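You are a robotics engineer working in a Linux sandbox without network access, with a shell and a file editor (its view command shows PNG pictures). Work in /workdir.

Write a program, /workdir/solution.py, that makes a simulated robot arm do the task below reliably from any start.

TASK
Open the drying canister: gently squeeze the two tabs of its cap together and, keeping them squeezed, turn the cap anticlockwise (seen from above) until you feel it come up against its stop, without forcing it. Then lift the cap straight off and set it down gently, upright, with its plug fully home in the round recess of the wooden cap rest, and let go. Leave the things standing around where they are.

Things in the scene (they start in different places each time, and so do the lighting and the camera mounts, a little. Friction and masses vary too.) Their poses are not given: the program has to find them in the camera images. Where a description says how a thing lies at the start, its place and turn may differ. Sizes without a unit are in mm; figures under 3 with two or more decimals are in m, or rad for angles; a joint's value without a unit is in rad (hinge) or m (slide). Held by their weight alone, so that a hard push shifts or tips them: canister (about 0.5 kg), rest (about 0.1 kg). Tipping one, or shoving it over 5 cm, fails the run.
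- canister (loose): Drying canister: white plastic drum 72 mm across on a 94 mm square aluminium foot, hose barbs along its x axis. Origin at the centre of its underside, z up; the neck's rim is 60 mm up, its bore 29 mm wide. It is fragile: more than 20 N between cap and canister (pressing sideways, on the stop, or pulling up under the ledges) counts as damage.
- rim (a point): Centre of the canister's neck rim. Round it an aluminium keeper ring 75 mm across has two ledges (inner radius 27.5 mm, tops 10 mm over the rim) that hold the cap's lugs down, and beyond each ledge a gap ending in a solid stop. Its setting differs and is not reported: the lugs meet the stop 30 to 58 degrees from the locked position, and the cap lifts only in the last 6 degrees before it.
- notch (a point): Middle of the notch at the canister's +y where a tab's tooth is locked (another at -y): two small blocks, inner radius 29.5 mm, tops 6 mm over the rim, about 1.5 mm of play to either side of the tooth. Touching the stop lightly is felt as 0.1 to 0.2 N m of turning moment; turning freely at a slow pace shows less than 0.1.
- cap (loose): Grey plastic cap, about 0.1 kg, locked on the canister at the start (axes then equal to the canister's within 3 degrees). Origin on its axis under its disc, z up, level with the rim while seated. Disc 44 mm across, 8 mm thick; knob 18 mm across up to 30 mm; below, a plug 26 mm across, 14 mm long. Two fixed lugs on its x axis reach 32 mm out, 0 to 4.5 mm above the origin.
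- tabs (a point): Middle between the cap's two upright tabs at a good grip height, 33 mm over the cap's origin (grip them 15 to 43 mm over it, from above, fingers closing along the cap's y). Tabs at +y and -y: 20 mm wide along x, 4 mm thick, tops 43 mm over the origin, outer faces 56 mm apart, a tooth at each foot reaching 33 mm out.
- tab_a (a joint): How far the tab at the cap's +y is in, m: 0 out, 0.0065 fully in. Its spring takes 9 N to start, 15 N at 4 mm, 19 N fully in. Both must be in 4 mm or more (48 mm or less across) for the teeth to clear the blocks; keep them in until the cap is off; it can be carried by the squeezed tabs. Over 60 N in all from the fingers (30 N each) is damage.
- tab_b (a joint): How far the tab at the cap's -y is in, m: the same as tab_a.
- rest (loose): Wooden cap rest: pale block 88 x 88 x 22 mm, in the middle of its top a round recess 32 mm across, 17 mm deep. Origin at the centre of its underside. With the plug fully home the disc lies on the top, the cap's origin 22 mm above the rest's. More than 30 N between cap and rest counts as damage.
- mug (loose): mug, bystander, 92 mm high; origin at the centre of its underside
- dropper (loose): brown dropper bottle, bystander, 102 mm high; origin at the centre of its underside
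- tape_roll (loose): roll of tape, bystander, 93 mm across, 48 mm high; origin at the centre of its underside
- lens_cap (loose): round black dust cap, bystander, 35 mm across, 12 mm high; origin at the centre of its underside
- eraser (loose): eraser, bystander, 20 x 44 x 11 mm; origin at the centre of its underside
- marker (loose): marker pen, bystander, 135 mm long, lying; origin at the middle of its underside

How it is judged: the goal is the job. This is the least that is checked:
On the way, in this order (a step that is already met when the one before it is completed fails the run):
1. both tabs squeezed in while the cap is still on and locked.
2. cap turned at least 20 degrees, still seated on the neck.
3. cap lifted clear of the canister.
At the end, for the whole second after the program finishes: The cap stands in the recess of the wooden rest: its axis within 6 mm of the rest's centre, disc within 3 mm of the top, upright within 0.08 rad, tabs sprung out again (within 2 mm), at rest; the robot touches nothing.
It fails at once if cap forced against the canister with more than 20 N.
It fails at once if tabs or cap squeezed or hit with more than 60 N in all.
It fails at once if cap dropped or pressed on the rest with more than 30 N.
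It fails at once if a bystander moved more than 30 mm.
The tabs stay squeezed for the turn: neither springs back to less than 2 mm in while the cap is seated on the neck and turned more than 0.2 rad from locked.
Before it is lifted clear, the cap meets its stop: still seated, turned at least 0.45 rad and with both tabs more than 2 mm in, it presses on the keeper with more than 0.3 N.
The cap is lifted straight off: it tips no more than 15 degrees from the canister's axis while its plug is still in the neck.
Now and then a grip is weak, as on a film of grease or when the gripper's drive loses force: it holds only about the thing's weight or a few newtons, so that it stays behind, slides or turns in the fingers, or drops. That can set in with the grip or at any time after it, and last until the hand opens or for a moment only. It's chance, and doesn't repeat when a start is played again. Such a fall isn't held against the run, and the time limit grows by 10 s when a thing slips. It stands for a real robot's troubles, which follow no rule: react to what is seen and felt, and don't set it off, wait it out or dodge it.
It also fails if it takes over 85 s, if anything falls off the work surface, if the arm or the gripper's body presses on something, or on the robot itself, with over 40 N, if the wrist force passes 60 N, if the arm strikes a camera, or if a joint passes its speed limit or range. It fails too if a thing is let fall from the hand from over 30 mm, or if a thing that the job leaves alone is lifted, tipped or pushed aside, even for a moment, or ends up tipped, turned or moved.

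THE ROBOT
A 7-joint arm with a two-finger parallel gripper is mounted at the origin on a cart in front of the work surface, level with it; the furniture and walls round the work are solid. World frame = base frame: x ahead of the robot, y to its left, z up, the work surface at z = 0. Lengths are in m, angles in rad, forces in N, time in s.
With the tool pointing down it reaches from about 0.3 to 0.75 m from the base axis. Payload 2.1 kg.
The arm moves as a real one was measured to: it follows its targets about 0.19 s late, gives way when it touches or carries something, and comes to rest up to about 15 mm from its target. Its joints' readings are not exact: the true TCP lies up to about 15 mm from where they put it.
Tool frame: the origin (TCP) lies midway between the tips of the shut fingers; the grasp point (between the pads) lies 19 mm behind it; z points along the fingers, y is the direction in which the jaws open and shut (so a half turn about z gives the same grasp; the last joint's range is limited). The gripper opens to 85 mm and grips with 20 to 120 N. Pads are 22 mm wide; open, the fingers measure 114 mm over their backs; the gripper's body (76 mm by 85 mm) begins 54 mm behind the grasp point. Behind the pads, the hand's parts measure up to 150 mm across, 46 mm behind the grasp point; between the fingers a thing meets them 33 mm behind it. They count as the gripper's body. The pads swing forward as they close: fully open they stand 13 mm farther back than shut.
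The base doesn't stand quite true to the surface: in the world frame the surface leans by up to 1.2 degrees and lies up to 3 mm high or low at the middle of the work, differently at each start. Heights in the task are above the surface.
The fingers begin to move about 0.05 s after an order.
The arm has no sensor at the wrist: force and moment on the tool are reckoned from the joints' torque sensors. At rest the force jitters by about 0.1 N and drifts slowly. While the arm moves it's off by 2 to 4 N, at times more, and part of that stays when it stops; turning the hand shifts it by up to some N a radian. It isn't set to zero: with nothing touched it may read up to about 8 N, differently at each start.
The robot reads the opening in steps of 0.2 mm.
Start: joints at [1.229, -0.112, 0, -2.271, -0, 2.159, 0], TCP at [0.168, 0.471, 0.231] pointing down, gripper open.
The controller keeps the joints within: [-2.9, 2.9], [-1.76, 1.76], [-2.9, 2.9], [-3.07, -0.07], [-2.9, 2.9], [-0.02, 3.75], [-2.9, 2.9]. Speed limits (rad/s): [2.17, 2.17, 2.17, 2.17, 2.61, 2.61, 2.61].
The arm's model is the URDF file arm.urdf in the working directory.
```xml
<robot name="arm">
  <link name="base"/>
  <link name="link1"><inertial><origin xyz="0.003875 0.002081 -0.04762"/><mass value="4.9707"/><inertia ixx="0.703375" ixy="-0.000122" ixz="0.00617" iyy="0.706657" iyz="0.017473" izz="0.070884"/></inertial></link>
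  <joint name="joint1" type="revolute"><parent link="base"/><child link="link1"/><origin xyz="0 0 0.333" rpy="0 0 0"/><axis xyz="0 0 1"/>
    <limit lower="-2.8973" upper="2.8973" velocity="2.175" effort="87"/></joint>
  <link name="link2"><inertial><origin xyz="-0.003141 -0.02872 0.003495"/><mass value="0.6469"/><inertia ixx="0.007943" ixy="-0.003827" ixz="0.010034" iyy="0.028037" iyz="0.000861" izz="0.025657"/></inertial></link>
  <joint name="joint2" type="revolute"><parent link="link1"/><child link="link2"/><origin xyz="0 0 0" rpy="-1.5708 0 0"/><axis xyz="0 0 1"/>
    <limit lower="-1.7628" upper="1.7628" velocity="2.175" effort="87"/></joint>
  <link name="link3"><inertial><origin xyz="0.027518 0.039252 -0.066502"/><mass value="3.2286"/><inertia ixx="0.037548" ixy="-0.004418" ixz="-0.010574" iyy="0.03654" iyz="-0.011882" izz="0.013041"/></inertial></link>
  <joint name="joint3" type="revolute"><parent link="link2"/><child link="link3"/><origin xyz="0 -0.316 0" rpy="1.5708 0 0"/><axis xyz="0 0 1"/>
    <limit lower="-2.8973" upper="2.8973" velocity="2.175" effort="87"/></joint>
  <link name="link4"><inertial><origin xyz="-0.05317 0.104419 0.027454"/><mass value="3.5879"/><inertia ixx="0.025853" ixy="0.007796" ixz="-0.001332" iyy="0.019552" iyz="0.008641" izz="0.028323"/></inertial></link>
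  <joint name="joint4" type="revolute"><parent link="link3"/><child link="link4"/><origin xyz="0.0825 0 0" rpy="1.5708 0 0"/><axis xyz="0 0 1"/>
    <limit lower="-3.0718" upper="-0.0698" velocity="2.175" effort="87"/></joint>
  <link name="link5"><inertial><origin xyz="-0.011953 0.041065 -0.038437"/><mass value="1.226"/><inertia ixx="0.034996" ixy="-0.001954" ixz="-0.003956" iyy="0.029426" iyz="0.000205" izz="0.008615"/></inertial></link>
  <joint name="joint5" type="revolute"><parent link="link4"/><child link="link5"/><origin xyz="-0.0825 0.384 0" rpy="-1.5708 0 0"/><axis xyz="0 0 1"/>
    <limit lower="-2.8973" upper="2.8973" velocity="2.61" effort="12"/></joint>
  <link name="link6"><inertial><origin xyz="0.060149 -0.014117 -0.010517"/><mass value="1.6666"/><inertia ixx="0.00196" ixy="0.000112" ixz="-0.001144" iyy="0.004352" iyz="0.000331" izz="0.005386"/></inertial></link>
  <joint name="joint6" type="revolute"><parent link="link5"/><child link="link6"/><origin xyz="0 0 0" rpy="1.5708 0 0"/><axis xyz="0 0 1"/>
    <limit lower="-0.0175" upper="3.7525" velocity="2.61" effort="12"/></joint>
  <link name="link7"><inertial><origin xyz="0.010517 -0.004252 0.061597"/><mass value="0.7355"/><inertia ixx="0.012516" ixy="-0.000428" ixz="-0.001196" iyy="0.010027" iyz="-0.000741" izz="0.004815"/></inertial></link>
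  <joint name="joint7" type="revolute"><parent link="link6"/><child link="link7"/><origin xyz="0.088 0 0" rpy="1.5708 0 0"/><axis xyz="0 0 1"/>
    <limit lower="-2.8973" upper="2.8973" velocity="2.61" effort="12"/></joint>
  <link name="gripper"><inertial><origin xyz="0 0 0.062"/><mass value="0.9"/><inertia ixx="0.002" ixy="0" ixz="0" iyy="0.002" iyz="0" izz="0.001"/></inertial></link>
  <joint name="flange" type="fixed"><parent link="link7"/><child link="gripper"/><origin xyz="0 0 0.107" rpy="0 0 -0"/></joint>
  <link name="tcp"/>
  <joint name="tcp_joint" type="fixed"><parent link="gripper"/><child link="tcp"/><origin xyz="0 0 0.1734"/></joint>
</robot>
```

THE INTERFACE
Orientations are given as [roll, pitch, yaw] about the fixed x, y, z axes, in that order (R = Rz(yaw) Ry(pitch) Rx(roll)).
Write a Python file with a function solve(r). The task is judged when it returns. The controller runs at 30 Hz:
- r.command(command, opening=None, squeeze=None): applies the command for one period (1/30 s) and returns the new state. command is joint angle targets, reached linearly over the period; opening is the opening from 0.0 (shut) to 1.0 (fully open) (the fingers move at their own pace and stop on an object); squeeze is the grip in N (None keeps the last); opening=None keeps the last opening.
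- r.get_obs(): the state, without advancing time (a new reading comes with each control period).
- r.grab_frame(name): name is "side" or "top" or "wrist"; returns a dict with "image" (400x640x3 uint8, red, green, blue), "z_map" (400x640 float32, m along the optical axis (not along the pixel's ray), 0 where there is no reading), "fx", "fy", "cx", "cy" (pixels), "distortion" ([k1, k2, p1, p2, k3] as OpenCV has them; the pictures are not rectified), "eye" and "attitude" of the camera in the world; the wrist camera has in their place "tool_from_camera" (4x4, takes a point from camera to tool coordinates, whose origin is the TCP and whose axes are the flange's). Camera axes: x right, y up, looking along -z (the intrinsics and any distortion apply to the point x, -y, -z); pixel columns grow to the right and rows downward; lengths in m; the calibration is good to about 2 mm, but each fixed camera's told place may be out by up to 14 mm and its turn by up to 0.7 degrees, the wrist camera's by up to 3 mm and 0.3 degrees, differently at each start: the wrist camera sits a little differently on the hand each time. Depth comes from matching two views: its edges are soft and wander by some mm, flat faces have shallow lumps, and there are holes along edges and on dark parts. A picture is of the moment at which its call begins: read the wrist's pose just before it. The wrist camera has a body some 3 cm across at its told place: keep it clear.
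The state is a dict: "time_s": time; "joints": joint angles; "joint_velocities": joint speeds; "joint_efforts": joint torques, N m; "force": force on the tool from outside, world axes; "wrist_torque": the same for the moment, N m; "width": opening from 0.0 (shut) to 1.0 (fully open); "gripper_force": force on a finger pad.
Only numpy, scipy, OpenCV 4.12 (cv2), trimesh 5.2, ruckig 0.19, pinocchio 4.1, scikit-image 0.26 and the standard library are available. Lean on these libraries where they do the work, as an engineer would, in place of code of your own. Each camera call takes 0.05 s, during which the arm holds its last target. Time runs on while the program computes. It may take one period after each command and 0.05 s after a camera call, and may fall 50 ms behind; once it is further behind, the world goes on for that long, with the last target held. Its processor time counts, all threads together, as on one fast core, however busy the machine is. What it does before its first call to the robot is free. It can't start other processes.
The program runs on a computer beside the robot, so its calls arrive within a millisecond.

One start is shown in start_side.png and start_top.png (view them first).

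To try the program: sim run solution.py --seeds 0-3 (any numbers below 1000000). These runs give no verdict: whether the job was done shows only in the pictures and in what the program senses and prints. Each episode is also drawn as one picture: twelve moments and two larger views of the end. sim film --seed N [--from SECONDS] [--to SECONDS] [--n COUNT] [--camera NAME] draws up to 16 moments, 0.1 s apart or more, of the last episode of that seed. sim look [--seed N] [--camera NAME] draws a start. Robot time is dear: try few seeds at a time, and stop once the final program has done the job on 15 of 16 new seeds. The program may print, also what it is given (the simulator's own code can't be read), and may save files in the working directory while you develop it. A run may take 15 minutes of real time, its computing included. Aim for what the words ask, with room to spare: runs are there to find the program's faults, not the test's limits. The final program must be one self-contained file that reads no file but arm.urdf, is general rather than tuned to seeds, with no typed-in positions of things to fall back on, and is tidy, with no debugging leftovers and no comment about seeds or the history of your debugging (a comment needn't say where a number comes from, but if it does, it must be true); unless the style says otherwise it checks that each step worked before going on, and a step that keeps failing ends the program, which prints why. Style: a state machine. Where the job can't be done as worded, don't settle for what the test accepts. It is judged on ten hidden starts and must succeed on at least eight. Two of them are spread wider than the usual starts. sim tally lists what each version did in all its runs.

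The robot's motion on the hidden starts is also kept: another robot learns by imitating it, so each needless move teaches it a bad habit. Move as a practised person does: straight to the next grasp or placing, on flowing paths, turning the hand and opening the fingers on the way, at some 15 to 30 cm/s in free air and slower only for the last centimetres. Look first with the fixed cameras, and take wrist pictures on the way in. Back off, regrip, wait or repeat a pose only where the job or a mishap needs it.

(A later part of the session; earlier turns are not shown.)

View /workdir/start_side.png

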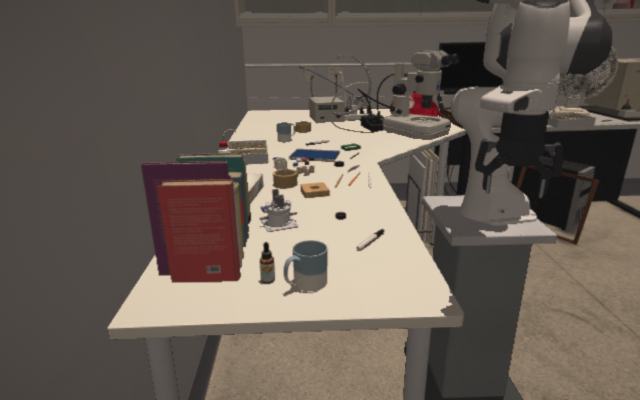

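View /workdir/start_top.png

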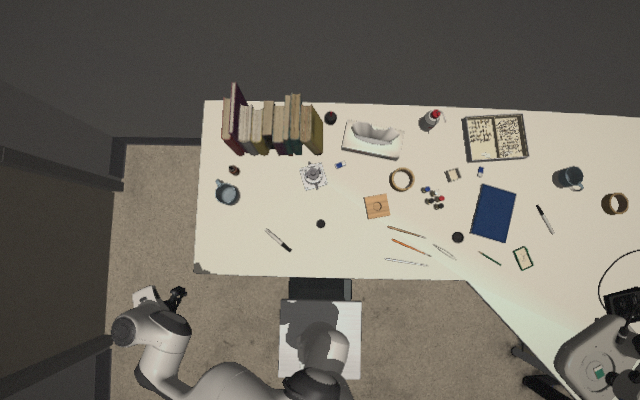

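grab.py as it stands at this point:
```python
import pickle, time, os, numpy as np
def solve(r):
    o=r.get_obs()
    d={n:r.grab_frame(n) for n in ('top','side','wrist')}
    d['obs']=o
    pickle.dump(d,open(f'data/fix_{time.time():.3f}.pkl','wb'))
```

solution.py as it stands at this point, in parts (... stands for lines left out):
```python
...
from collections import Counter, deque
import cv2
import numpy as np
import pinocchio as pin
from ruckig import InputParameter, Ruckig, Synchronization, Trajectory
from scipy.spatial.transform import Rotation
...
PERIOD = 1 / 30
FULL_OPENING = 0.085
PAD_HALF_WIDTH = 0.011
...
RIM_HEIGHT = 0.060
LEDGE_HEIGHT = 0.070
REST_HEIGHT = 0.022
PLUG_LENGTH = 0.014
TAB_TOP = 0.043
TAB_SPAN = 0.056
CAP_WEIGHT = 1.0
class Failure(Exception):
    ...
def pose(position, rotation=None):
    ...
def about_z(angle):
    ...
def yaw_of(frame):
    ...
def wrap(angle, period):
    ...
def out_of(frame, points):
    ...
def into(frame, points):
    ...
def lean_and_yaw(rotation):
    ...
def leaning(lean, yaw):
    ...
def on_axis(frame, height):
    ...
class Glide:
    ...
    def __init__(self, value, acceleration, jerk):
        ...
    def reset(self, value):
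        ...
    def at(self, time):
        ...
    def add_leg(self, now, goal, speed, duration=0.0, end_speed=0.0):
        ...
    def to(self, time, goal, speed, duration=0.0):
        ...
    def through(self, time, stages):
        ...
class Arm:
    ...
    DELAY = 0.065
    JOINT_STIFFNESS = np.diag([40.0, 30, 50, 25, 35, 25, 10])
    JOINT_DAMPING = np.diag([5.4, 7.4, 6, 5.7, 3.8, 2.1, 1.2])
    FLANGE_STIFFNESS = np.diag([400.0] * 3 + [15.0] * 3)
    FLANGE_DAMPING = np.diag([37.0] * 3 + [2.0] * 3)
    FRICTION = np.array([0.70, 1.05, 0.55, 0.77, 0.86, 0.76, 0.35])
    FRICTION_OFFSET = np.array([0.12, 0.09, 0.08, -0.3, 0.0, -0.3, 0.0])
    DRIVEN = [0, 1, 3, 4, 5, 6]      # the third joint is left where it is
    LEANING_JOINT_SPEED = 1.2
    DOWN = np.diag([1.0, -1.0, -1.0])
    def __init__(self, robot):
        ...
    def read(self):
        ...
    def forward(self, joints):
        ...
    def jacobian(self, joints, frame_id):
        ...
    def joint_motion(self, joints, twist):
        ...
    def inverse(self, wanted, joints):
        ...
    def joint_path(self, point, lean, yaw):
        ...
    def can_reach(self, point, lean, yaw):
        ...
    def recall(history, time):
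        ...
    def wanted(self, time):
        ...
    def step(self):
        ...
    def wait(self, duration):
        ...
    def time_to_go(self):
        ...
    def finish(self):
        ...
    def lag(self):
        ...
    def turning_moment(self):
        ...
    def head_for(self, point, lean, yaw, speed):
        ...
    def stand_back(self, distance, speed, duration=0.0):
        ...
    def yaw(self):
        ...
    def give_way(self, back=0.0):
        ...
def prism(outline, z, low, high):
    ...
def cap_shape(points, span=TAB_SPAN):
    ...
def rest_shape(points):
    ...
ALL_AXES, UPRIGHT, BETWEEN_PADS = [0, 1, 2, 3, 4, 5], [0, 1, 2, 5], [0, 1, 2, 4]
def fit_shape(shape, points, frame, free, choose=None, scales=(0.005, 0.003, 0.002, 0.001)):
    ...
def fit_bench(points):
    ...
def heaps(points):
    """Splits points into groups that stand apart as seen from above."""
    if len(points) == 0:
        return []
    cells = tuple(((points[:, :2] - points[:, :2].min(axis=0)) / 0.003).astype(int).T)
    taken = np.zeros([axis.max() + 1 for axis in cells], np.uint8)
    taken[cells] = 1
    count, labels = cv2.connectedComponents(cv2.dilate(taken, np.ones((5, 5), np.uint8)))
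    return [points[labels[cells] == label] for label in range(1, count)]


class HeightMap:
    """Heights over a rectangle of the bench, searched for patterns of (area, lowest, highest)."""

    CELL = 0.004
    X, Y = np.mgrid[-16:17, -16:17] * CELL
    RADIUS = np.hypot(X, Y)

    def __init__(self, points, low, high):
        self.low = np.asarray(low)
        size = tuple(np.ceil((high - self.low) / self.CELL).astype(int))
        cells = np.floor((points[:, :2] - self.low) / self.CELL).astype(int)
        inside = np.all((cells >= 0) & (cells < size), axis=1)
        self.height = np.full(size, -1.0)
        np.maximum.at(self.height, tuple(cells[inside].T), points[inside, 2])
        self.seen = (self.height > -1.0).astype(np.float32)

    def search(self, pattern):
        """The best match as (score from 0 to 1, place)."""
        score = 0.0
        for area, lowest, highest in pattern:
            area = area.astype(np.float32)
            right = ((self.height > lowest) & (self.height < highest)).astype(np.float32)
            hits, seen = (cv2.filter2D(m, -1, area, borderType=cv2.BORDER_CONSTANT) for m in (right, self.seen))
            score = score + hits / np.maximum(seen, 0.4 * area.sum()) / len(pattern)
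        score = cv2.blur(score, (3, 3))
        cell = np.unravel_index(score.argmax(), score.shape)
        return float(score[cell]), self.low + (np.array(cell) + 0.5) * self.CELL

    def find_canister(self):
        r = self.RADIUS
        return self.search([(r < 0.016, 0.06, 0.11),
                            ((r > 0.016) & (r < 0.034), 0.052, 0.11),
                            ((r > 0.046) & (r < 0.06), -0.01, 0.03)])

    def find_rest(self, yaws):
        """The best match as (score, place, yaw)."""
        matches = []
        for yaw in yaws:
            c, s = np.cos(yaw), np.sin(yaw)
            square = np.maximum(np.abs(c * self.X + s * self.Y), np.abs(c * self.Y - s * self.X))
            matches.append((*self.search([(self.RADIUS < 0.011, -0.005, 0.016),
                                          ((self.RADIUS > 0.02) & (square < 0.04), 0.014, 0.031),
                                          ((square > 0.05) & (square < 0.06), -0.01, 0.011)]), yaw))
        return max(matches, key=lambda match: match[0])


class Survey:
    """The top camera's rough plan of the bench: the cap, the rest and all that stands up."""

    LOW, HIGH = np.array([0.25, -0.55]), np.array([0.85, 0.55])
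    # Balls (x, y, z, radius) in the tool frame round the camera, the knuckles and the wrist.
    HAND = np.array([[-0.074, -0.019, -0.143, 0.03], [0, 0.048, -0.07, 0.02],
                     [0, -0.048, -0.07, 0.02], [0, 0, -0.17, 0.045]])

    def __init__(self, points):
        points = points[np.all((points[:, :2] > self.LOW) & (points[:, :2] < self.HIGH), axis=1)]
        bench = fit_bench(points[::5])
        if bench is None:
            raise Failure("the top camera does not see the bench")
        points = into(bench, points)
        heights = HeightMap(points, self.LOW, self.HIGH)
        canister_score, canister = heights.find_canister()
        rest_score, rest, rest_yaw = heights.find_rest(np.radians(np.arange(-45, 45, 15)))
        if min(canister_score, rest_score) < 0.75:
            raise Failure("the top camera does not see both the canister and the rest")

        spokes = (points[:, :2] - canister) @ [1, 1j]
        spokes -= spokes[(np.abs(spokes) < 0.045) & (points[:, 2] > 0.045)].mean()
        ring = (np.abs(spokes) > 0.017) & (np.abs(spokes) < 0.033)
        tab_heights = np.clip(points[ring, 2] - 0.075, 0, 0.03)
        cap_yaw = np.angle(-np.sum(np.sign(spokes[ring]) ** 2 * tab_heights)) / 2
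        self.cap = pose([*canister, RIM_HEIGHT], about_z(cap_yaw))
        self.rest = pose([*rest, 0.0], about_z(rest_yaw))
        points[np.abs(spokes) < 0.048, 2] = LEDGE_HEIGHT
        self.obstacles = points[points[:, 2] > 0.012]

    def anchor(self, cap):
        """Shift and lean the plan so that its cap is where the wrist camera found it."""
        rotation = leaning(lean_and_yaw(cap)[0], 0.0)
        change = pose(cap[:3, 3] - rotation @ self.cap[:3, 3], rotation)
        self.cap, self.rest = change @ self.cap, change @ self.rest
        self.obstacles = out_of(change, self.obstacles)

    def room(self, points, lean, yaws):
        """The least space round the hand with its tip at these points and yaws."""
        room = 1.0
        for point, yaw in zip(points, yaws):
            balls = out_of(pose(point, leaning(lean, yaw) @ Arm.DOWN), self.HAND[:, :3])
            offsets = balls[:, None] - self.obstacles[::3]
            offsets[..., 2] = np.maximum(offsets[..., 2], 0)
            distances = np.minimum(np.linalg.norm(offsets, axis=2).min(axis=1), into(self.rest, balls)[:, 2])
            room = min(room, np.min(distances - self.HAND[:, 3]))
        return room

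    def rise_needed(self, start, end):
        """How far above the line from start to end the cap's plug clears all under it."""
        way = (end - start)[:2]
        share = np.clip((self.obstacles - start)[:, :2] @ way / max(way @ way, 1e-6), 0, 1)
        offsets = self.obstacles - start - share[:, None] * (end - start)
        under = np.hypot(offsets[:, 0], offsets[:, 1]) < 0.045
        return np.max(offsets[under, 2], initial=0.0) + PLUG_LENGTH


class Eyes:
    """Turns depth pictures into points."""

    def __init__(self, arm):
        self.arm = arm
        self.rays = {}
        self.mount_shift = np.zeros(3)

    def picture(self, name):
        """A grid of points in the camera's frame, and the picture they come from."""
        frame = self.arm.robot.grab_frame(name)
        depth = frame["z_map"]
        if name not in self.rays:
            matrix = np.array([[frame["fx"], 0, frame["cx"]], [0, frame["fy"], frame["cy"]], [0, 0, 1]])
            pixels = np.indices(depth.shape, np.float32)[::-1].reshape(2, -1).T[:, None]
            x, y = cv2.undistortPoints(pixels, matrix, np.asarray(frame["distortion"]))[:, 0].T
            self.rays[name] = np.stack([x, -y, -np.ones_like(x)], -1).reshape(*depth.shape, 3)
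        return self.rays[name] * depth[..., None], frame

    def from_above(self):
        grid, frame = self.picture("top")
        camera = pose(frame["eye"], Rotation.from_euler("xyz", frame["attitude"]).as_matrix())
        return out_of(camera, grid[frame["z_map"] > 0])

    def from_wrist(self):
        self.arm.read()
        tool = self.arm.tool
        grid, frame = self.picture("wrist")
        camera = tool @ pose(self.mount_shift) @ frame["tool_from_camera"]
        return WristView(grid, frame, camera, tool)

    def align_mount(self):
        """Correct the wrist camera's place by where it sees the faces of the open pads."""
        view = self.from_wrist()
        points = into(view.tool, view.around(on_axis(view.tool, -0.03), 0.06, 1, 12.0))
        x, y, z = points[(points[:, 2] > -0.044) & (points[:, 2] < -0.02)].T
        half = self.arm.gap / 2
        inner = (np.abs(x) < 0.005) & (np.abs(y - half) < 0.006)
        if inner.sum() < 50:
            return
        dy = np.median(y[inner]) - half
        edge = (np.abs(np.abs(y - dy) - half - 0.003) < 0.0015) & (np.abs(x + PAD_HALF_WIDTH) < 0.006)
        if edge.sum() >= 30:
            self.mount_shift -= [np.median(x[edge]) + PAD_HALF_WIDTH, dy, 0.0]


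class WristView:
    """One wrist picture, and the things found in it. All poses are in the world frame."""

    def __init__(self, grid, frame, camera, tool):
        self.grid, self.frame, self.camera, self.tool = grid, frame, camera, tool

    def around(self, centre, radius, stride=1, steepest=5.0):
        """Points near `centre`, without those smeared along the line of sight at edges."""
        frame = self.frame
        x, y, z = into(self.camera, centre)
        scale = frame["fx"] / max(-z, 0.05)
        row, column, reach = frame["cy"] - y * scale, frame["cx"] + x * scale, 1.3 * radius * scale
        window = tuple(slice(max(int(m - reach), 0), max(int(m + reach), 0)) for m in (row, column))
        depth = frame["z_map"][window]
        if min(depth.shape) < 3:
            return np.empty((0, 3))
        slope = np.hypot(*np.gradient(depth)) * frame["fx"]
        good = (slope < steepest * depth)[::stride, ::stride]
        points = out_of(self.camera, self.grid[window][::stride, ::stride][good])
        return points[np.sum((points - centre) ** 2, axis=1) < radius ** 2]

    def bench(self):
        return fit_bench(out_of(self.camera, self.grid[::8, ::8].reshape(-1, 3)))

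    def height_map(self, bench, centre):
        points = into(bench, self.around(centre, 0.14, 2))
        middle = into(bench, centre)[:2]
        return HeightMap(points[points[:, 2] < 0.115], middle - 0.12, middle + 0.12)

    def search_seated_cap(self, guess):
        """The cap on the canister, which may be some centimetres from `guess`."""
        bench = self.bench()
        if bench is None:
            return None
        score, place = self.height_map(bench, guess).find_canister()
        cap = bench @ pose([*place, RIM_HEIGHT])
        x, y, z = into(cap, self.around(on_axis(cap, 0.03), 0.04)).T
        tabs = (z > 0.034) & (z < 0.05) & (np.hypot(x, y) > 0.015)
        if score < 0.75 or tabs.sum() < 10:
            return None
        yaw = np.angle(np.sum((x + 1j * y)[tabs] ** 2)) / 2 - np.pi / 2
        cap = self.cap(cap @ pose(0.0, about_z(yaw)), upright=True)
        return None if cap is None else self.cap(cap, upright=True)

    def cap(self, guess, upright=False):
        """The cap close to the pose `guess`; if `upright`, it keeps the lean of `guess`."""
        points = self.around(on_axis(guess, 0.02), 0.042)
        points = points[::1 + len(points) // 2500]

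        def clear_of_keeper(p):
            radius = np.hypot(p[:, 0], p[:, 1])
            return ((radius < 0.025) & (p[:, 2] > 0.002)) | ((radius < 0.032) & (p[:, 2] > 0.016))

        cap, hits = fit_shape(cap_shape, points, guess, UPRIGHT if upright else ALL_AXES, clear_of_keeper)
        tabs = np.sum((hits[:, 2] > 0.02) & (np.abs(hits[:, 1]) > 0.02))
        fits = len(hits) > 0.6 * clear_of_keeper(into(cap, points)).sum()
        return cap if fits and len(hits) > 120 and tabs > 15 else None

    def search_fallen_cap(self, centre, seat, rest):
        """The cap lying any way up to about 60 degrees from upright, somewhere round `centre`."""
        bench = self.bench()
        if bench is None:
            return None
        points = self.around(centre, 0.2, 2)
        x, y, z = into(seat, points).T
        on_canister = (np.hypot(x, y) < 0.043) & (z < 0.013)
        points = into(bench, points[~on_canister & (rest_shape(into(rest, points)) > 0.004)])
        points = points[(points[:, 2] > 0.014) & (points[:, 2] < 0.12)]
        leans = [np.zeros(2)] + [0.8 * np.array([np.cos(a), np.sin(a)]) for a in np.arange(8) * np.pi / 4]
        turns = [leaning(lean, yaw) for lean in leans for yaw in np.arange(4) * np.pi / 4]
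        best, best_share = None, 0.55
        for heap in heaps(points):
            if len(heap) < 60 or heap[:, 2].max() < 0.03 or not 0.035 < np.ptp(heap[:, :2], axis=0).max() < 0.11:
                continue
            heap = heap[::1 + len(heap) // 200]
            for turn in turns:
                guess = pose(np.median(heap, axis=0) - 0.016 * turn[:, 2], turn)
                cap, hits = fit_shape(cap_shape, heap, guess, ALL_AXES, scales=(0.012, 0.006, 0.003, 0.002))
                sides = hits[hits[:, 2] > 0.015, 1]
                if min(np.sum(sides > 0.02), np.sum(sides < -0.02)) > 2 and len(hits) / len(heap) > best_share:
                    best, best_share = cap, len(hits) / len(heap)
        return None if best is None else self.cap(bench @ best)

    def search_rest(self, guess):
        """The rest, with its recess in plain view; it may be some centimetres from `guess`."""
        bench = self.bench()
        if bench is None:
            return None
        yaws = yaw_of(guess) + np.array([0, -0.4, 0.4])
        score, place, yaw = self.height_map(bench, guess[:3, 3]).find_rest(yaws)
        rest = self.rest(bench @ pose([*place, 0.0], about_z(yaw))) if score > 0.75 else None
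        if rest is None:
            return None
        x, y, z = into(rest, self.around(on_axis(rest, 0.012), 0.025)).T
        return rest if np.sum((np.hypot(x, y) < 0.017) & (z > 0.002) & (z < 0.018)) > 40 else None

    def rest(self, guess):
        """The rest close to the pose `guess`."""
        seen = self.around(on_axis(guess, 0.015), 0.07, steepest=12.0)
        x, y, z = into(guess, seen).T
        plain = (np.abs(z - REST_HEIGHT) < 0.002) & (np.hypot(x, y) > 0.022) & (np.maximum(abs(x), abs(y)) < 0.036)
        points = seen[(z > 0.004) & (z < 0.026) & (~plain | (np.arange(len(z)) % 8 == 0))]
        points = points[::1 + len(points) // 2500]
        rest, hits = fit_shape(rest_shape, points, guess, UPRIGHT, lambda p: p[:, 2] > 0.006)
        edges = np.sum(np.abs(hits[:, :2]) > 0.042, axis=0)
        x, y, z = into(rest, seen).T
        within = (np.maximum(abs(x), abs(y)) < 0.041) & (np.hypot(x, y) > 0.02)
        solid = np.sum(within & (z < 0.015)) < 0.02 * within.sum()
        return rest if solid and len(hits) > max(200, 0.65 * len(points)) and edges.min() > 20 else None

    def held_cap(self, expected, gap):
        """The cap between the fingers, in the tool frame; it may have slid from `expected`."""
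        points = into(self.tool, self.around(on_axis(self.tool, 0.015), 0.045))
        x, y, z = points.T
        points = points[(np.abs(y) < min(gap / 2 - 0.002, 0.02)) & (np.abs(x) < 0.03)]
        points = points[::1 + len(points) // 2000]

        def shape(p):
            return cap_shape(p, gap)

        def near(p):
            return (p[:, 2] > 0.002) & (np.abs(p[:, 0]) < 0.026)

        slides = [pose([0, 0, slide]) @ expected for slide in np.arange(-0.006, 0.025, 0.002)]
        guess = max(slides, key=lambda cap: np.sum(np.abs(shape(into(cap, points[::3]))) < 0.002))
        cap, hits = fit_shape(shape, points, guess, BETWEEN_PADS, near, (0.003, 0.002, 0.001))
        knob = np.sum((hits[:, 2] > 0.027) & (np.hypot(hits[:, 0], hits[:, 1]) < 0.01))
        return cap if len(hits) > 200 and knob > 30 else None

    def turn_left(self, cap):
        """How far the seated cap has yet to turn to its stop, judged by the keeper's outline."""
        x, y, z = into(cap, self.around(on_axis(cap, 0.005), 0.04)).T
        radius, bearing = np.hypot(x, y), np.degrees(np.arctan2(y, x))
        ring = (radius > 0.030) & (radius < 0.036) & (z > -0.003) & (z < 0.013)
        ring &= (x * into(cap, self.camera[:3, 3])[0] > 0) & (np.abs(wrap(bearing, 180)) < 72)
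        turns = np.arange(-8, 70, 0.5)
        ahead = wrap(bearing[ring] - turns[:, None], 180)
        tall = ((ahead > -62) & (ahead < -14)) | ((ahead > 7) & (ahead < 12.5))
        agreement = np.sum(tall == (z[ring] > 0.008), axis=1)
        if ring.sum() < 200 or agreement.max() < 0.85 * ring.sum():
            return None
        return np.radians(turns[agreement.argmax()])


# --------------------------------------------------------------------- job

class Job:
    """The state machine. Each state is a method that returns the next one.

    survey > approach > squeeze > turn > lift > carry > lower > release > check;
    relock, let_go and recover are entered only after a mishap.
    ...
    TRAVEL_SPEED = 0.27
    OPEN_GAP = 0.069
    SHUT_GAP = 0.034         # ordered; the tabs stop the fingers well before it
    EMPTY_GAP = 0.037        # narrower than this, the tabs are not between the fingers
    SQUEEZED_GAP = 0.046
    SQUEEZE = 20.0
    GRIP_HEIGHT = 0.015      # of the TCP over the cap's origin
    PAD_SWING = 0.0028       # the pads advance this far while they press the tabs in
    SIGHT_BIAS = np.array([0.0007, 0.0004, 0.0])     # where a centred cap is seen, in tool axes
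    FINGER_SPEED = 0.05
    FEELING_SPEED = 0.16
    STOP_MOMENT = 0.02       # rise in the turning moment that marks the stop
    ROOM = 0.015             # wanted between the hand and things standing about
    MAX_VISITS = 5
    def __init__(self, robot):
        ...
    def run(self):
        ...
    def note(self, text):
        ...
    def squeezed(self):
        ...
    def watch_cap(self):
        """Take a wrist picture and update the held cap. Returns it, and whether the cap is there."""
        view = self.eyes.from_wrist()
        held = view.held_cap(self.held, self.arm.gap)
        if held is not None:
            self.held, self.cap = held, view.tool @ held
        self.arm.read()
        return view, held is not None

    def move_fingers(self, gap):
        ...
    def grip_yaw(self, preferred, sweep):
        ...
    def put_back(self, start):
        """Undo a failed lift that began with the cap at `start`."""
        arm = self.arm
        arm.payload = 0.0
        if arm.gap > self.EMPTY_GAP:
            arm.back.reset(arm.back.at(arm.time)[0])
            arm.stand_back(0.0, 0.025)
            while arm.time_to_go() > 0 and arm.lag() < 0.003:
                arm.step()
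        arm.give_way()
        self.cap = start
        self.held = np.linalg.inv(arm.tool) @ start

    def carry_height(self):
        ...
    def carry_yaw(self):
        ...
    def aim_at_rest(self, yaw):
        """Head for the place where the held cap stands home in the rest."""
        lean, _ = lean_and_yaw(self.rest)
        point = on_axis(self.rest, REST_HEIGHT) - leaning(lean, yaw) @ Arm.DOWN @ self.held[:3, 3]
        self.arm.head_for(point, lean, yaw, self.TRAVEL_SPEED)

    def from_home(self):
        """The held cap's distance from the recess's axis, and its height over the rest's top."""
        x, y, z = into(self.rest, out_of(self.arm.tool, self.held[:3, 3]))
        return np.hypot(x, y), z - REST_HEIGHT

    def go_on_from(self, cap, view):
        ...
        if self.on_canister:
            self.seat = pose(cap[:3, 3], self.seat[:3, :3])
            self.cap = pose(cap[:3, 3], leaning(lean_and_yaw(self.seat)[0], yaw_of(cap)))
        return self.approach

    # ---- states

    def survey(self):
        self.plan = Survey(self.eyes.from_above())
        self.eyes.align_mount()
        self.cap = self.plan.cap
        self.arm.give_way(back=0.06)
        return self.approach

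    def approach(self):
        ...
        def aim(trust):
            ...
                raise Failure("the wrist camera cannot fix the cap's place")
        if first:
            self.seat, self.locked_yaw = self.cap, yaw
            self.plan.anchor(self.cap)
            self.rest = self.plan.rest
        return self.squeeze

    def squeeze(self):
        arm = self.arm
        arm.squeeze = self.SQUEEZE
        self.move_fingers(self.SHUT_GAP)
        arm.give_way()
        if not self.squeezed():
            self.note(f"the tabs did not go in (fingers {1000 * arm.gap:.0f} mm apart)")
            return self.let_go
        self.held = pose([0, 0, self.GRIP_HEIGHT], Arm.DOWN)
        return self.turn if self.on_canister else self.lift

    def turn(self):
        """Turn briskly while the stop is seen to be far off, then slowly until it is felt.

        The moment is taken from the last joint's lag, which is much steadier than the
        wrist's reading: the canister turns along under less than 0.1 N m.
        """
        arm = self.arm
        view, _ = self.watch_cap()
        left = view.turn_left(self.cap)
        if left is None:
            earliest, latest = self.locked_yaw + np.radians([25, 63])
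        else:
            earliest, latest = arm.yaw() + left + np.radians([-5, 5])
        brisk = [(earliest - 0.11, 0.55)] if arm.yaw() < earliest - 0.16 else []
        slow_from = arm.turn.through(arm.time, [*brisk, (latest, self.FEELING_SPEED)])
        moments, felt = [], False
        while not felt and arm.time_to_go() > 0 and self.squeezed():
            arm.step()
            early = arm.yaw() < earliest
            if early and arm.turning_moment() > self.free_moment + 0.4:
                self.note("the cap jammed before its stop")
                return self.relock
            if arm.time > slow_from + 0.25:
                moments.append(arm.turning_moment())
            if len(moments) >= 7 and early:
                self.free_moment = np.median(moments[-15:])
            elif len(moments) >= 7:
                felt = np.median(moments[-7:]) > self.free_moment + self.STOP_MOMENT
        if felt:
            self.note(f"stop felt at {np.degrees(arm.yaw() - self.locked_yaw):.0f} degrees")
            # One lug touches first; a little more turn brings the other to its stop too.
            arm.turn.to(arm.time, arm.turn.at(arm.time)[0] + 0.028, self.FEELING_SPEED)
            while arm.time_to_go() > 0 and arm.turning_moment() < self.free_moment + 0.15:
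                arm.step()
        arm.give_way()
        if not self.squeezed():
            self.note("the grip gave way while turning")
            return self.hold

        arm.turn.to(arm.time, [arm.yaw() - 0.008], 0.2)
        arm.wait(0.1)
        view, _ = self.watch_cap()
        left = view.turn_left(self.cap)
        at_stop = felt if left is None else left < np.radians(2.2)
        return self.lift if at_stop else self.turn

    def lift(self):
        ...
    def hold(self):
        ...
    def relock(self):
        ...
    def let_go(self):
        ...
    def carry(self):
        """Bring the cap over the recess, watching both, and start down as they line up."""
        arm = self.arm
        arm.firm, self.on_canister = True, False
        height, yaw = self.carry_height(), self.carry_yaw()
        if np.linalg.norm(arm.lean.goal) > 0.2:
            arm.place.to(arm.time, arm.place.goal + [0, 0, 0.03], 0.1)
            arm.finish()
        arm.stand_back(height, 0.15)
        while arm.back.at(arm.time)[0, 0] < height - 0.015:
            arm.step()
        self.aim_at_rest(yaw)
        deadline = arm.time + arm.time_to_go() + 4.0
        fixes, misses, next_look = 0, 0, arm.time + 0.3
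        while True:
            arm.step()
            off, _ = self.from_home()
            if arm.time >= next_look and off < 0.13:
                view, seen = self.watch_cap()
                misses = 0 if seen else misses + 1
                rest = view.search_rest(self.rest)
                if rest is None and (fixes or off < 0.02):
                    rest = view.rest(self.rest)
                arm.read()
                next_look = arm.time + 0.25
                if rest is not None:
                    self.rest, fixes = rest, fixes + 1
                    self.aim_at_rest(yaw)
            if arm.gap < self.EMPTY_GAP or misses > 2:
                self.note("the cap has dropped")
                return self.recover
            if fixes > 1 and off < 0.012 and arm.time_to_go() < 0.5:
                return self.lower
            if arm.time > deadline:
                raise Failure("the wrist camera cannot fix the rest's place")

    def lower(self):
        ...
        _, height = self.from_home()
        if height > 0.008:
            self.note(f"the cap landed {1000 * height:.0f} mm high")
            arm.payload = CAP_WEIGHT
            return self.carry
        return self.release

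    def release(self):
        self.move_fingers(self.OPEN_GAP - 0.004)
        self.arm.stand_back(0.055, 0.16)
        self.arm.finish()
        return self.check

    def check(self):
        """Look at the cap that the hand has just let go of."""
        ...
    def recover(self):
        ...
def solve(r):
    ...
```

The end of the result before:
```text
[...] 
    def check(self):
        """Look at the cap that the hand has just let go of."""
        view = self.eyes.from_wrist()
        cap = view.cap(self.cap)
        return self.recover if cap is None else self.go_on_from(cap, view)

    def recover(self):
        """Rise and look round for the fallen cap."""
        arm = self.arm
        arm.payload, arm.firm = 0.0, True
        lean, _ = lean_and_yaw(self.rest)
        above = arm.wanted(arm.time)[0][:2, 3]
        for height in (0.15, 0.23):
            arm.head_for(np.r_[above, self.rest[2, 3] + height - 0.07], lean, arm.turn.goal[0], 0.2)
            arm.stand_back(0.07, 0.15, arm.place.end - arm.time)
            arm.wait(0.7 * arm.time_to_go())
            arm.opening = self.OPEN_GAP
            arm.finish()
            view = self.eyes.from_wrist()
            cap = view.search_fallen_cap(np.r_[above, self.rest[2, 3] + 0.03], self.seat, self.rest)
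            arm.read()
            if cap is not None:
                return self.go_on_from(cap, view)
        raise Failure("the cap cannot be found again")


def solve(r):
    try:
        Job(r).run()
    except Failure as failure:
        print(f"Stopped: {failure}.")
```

```bash
cd /workdir; python - <<'E'
def rep(a,b):
    global s
    assert a in s,a
    s=s.replace(a,b)
s=open('part3.py').read()
rep('''        """Take a wrist picture and update the held cap. Returns it, and whether the cap is there."""''','''        """Take a wrist picture, update the held cap's pose from it and return it."""''')
rep("return view, held is not None","return view")
s=s.replace("view, _ = self.watch_cap()","view = self.watch_cap()")
rep('''                view, seen = self.watch_cap()
                misses = 0 if seen else misses + 1
''','''                view = self.watch_cap()
''')
rep("fixes, misses, next_look = 0, 0, arm.time + 0.3","fixes, next_look = 0, arm.time + 0.3")
rep(" or misses > 2:",":")
rep('''            arm.stand_back(0.0, 0.025)
''','''            arm.stand_back(0.0, 0.025)
            if self.on_canister:
                arm.turn.to(arm.time, arm.turn.goal - 0.04, 0.3)     # lugs to the middle of their gaps
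''')
rep("self.held = np.linalg.inv(arm.tool) @ start","self.held = pose(into(arm.tool, start[:3, 3]), Arm.DOWN)")
rep('''        point = on_axis(self.rest, REST_HEIGHT) - leaning(lean, yaw) @ Arm.DOWN @ self.held[:3, 3]
        self.arm.head_for(point, lean, yaw, self.TRAVEL_SPEED)''','''        plug = leaning(lean, yaw) @ Arm.DOWN @ on_axis(self.held, -PLUG_LENGTH)
        self.arm.head_for(on_axis(self.rest, REST_HEIGHT - PLUG_LENGTH) - plug, lean, yaw, self.TRAVEL_SPEED)''')
rep('''        """The held cap's distance from the recess's axis, and its height over the rest's top."""
        x, y, z = into(self.rest, out_of(self.arm.tool, self.held[:3, 3]))
        return np.hypot(x, y), z - REST_HEIGHT''','''        """How far the held cap's plug is from home in the rest: sideways, and in height."""
        x, y, z = into(self.rest, on_axis(self.arm.tool @ self.held, -PLUG_LENGTH))
        return np.hypot(x, y), z - (REST_HEIGHT - PLUG_LENGTH)''')
rep('''        at_stop = felt if left is None else left < np.radians(2.2)
        return self.lift if at_stop else self.turn''','''        return self.lift if left is None or left < np.radians(2.2) else self.turn''')
rep("    relock, let_go and recover are entered only after a mishap.","    hold, relock, let_go and recover are entered only after a mishap.")
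rep('''    def squeeze(self):
''','''    def squeeze(self):
        """Press both tabs in."""
''')
rep('''    def survey(self):
''','''    def survey(self):
        """Look from above before moving."""
''')
rep('''    def release(self):
''','''    def release(self):
        """Let the tabs out and draw the fingers clear of them."""
''')
open('part3.py','w').write(s)
E
cat part1.py part2.py part3.py > solution.py
cat > fuzz.py <<'E'
from solution import *
rng=np.random.default_rng(0);bad=0;n=0;over=[]
for it in range(15000):
    k,acc,j,sp=[(3,.7,4.,.27),(2,1.5,10.,.6),(1,3.,20.,1.2),(1,.7,5.,.1)][it%4]
    g=Glide(rng.normal(size=k)*.3,acc,j);t=rng.uniform(0,30);goal=g.goal+rng.normal(size=k)*10**rng.uniform(-3,-.3)
    for _ in range(8):
        try:
            n+=1;du=rng.choice([0,rng.uniform(0,2),rng.uniform(0,.01)]);g.to(t,goal,sp,du)
            if not (np.isfinite(g.end) and g.end-t<25):bad+=1;print('dur',g.end-t)
        except Exception as e:
            bad+=1
            if bad<4:print(repr(e)[:600])
            break
        t+=rng.uniform(0,.6);goal=goal+rng.normal(size=k)*rng.choice([0,1e-9,1e-5,1e-3,1e-2])
print(bad,n)
E
python fuzz.py; mv data/fix* old/; cat > grab.py <<'E'
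import sys;sys.path.insert(0,'/workdir')
from solution import *
def solve(r):
    j=Job(r);j.survey();p=j.plan;y=j.grip_yaw(0.,1.05);pt=on_axis(p.cap,.015)
    print('L',*np.round([*p.cap[:2,3],np.degrees(y),*p.rest[:2,3],np.degrees(yaw_of(p.rest)),np.linalg.norm((p.cap-p.rest)[:2,3]),p.room([pt]*4,np.zeros(2),np.linspace(y,y+1.05,4)),p.room([on_axis(p.rest,.037)],np.zeros(2),[y+.8]),p.rise_needed(p.cap[:3,3],on_axis(p.rest,.022))],3),(j.eyes.mount_shift*1e3).round(1))
E
sim run grab.py --seeds 200-239 | grep -v -e peaks -e printed -e drawn | paste - - | sed 's/: ran ([^)]*)//'
```

```text
RuckigError('\n[ruckig] error in step 2 in dof: 0 for t sync: 0.000000 input: \ninp.synchronization = Synchronization.Phase\ninp.current_position = [-0.4743322264695433, 0.03472770209505414]\ninp.current_velocity = [1.457219251328913e-12, -9.053088140253962e-18]\ninp.current_acceleration = [0, 0]\ninp.target_position = [-0.4743322264702471, 0.03472770209505414]\ninp.target_velocity = [-0, 0]\ninp.target_acceleration = [0, 0]\ninp.max_velocity = [0.18, 0.18]\ninp.max_acceleration = [1.5, 1.5]\ninp.max_jerk = [10, 10]\ninp.max_position = [inf, inf]\ninp.min_position = [-inf, -inf]\n')
1 119999
seed 200	    L 0.62 0.144 -13.695 0.624 -0.112 0.0 0.256 0.04 0.061 0.031 [ 0.9 -1.3  0. ]
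seed 201	    L 0.592 0.216 7.341 0.58 -0.2 0.0 0.416 0.055 0.061 0.029 [ 0.4 -1.2  0. ]
seed 202	    L 0.584 0.148 13.764 0.404 -0.144 15.0 0.343 0.055 0.057 0.03 [-1.9 -2.   0. ]
seed 203	    L 0.56 0.072 -19.688 0.544 -0.176 0.0 0.249 0.055 0.062 0.031 [-0.7 -0.3  0. ]
seed 204	    L 0.604 0.208 -13.57 0.58 -0.276 -15.0 0.485 0.055 0.062 0.028 [-0.4 -1.8  0. ]
seed 205	    L 0.512 0.096 -24.729 0.644 -0.18 -15.0 0.306 0.055 0.06 0.03 [ 2.7 -2.3  0. ]
seed 206	    L 0.528 0.068 -3.995 0.604 -0.124 15.0 0.206 0.055 0.062 0.033 [ 1.1 -1.2  0. ]
seed 207	    L 0.556 0.096 -0.124 0.62 -0.236 -15.0 0.338 0.055 0.06 0.03 [ 2.5 -2.7  0. ]
seed 208	    L 0.544 0.104 -3.366 0.548 -0.064 30.0 0.168 0.055 0.061 0.035 [1.4 0.5 0. ]
seed 209	    L 0.496 0.192 -26.678 0.544 -0.124 15.0 0.32 0.055 0.061 0.03 [ 0.  -1.4  0. ]
seed 210	    L 0.632 0.056 17.186 0.548 -0.224 0.0 0.292 0.027 0.057 0.03 [-1.6  1.   0. ]
seed 211	    L 0.56 0.096 2.305 0.604 -0.06 0.0 0.162 0.055 0.058 0.035 [ 1.9 -0.9  0. ]
seed 212	    L 0.54 0.08 12.86 0.472 -0.124 0.0 0.215 0.055 0.059 0.033 [-2.3 -2.3  0. ]
seed 213	    L 0.528 0.228 -5.038 0.592 -0.024 -15.0 0.26 0.055 0.058 0.031 [-0.5 -0.5  0. ]
seed 214	    L 0.532 0.024 20.923 0.504 -0.128 -30.0 0.155 0.055 0.057 0.036 [ 1.4 -0.   0. ]
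seed 215	    L 0.588 0.128 20.269 0.64 -0.184 0.0 0.316 0.055 0.053 0.03 [ 0.9 -0.6  0. ]
seed 216	    L 0.576 0.28 0.295 0.508 -0.164 0.0 0.449 0.055 0.064 0.029 [1.7 0.9 0. ]
seed 217	    L 0.608 0.228 2.643 0.476 -0.116 0.0 0.368 0.055 0.06 0.029 [-0.7  0.2  0. ]
seed 218	    L 0.58 0.148 11.707 0.544 -0.124 -15.0 0.274 0.055 0.062 0.031 [0.2 0.2 0. ]
seed 219	    L 0.552 0.164 23.902 0.456 -0.088 -15.0 0.27 0.055 0.063 0.031 [ 0.7 -0.2  0. ]
seed 220	    L 0.564 0.0 17.325 0.616 -0.196 30.0 0.203 0.055 0.063 0.032 [ 0.9 -2.7  0. ]
seed 221	    L 0.496 0.052 1.483 0.604 -0.128 -15.0 0.21 0.055 0.062 0.032 [ 2.  -1.1  0. ]
seed 222	    L 0.544 0.064 15.579 0.532 -0.116 0.0 0.18 0.055 0.058 0.034 [-1.2  1.   0. ]
seed 223	    L 0.552 0.04 -13.075 0.48 -0.088 15.0 0.147 0.055 0.057 0.036 [-1.4 -0.3  0. ]
seed 224	    L 0.592 0.064 -20.637 0.552 -0.204 15.0 0.271 0.055 0.061 0.031 [-1.6  1.3  0. ]
seed 225	    L 0.548 0.216 -8.459 0.524 -0.084 15.0 0.301 0.055 0.06 0.031 [-0.9  1.3  0. ]
seed 226	    L 0.576 0.236 7.35 0.608 -0.156 -30.0 0.393 0.055 0.059 0.029 [-1.2 -0.8  0. ]
seed 227	    L 0.428 0.228 -8.877 0.6 -0.1 30.0 0.37 0.055 0.059 0.029 [-0.5  0.4  0. ]
seed 228	    L 0.56 0.012 -16.354 0.604 -0.128 30.0 0.147 0.055 0.048 0.036 [ 2.3 -2.1  0. ]
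seed 229	    L 0.592 0.332 -11.922 0.64 -0.056 0.0 0.391 0.055 0.06 0.029 [-1.5  1.2  0. ]
seed 230	    L 0.468 0.268 43.97 0.488 0.0 30.0 0.269 0.055 0.062 0.031 [-1.6 -2.   0. ]
seed 231	    L 0.464 0.308 -9.868 0.64 -0.184 -15.0 0.523 0.055 0.058 0.028 [ 1.4 -1.1  0. ]
seed 232	    L 0.52 0.248 -21.175 0.448 -0.164 0.0 0.418 0.055 0.059 0.029 [0.  1.2 0. ]
seed 233	    L 0.444 0.216 -2.081 0.58 -0.148 0.0 0.389 0.055 0.059 0.029 [-1.1 -1.5  0. ]
seed 234	    L 0.496 0.244 -5.168 0.632 -0.104 -15.0 0.374 0.055 0.064 0.029 [1.2 0.1 0. ]
seed 235	    L 0.636 0.02 -27.192 0.504 -0.076 0.0 0.163 0.055 0.059 0.036 [ 0.1 -3.   0. ]
seed 236	    L 0.536 0.056 9.019 0.468 -0.156 0.0 0.223 0.055 0.062 0.033 [-1.2  0.8  0. ]
seed 237	    L 0.504 0.108 23.229 0.588 -0.168 -15.0 0.288 0.055 0.063 0.03 [-1.1 -0.7  0. ]
seed 238	    L 0.444 0.252 4.325 0.46 -0.148 -15.0 0.4 0.055 0.06 0.029 [-0.1  0.1  0. ]
seed 239	    L 0.524 0.02 -9.042 0.552 -0.288 -30.0 0.309 0.055 0.059 0.03 [-1.5 -1.   0. ]
40 run
```

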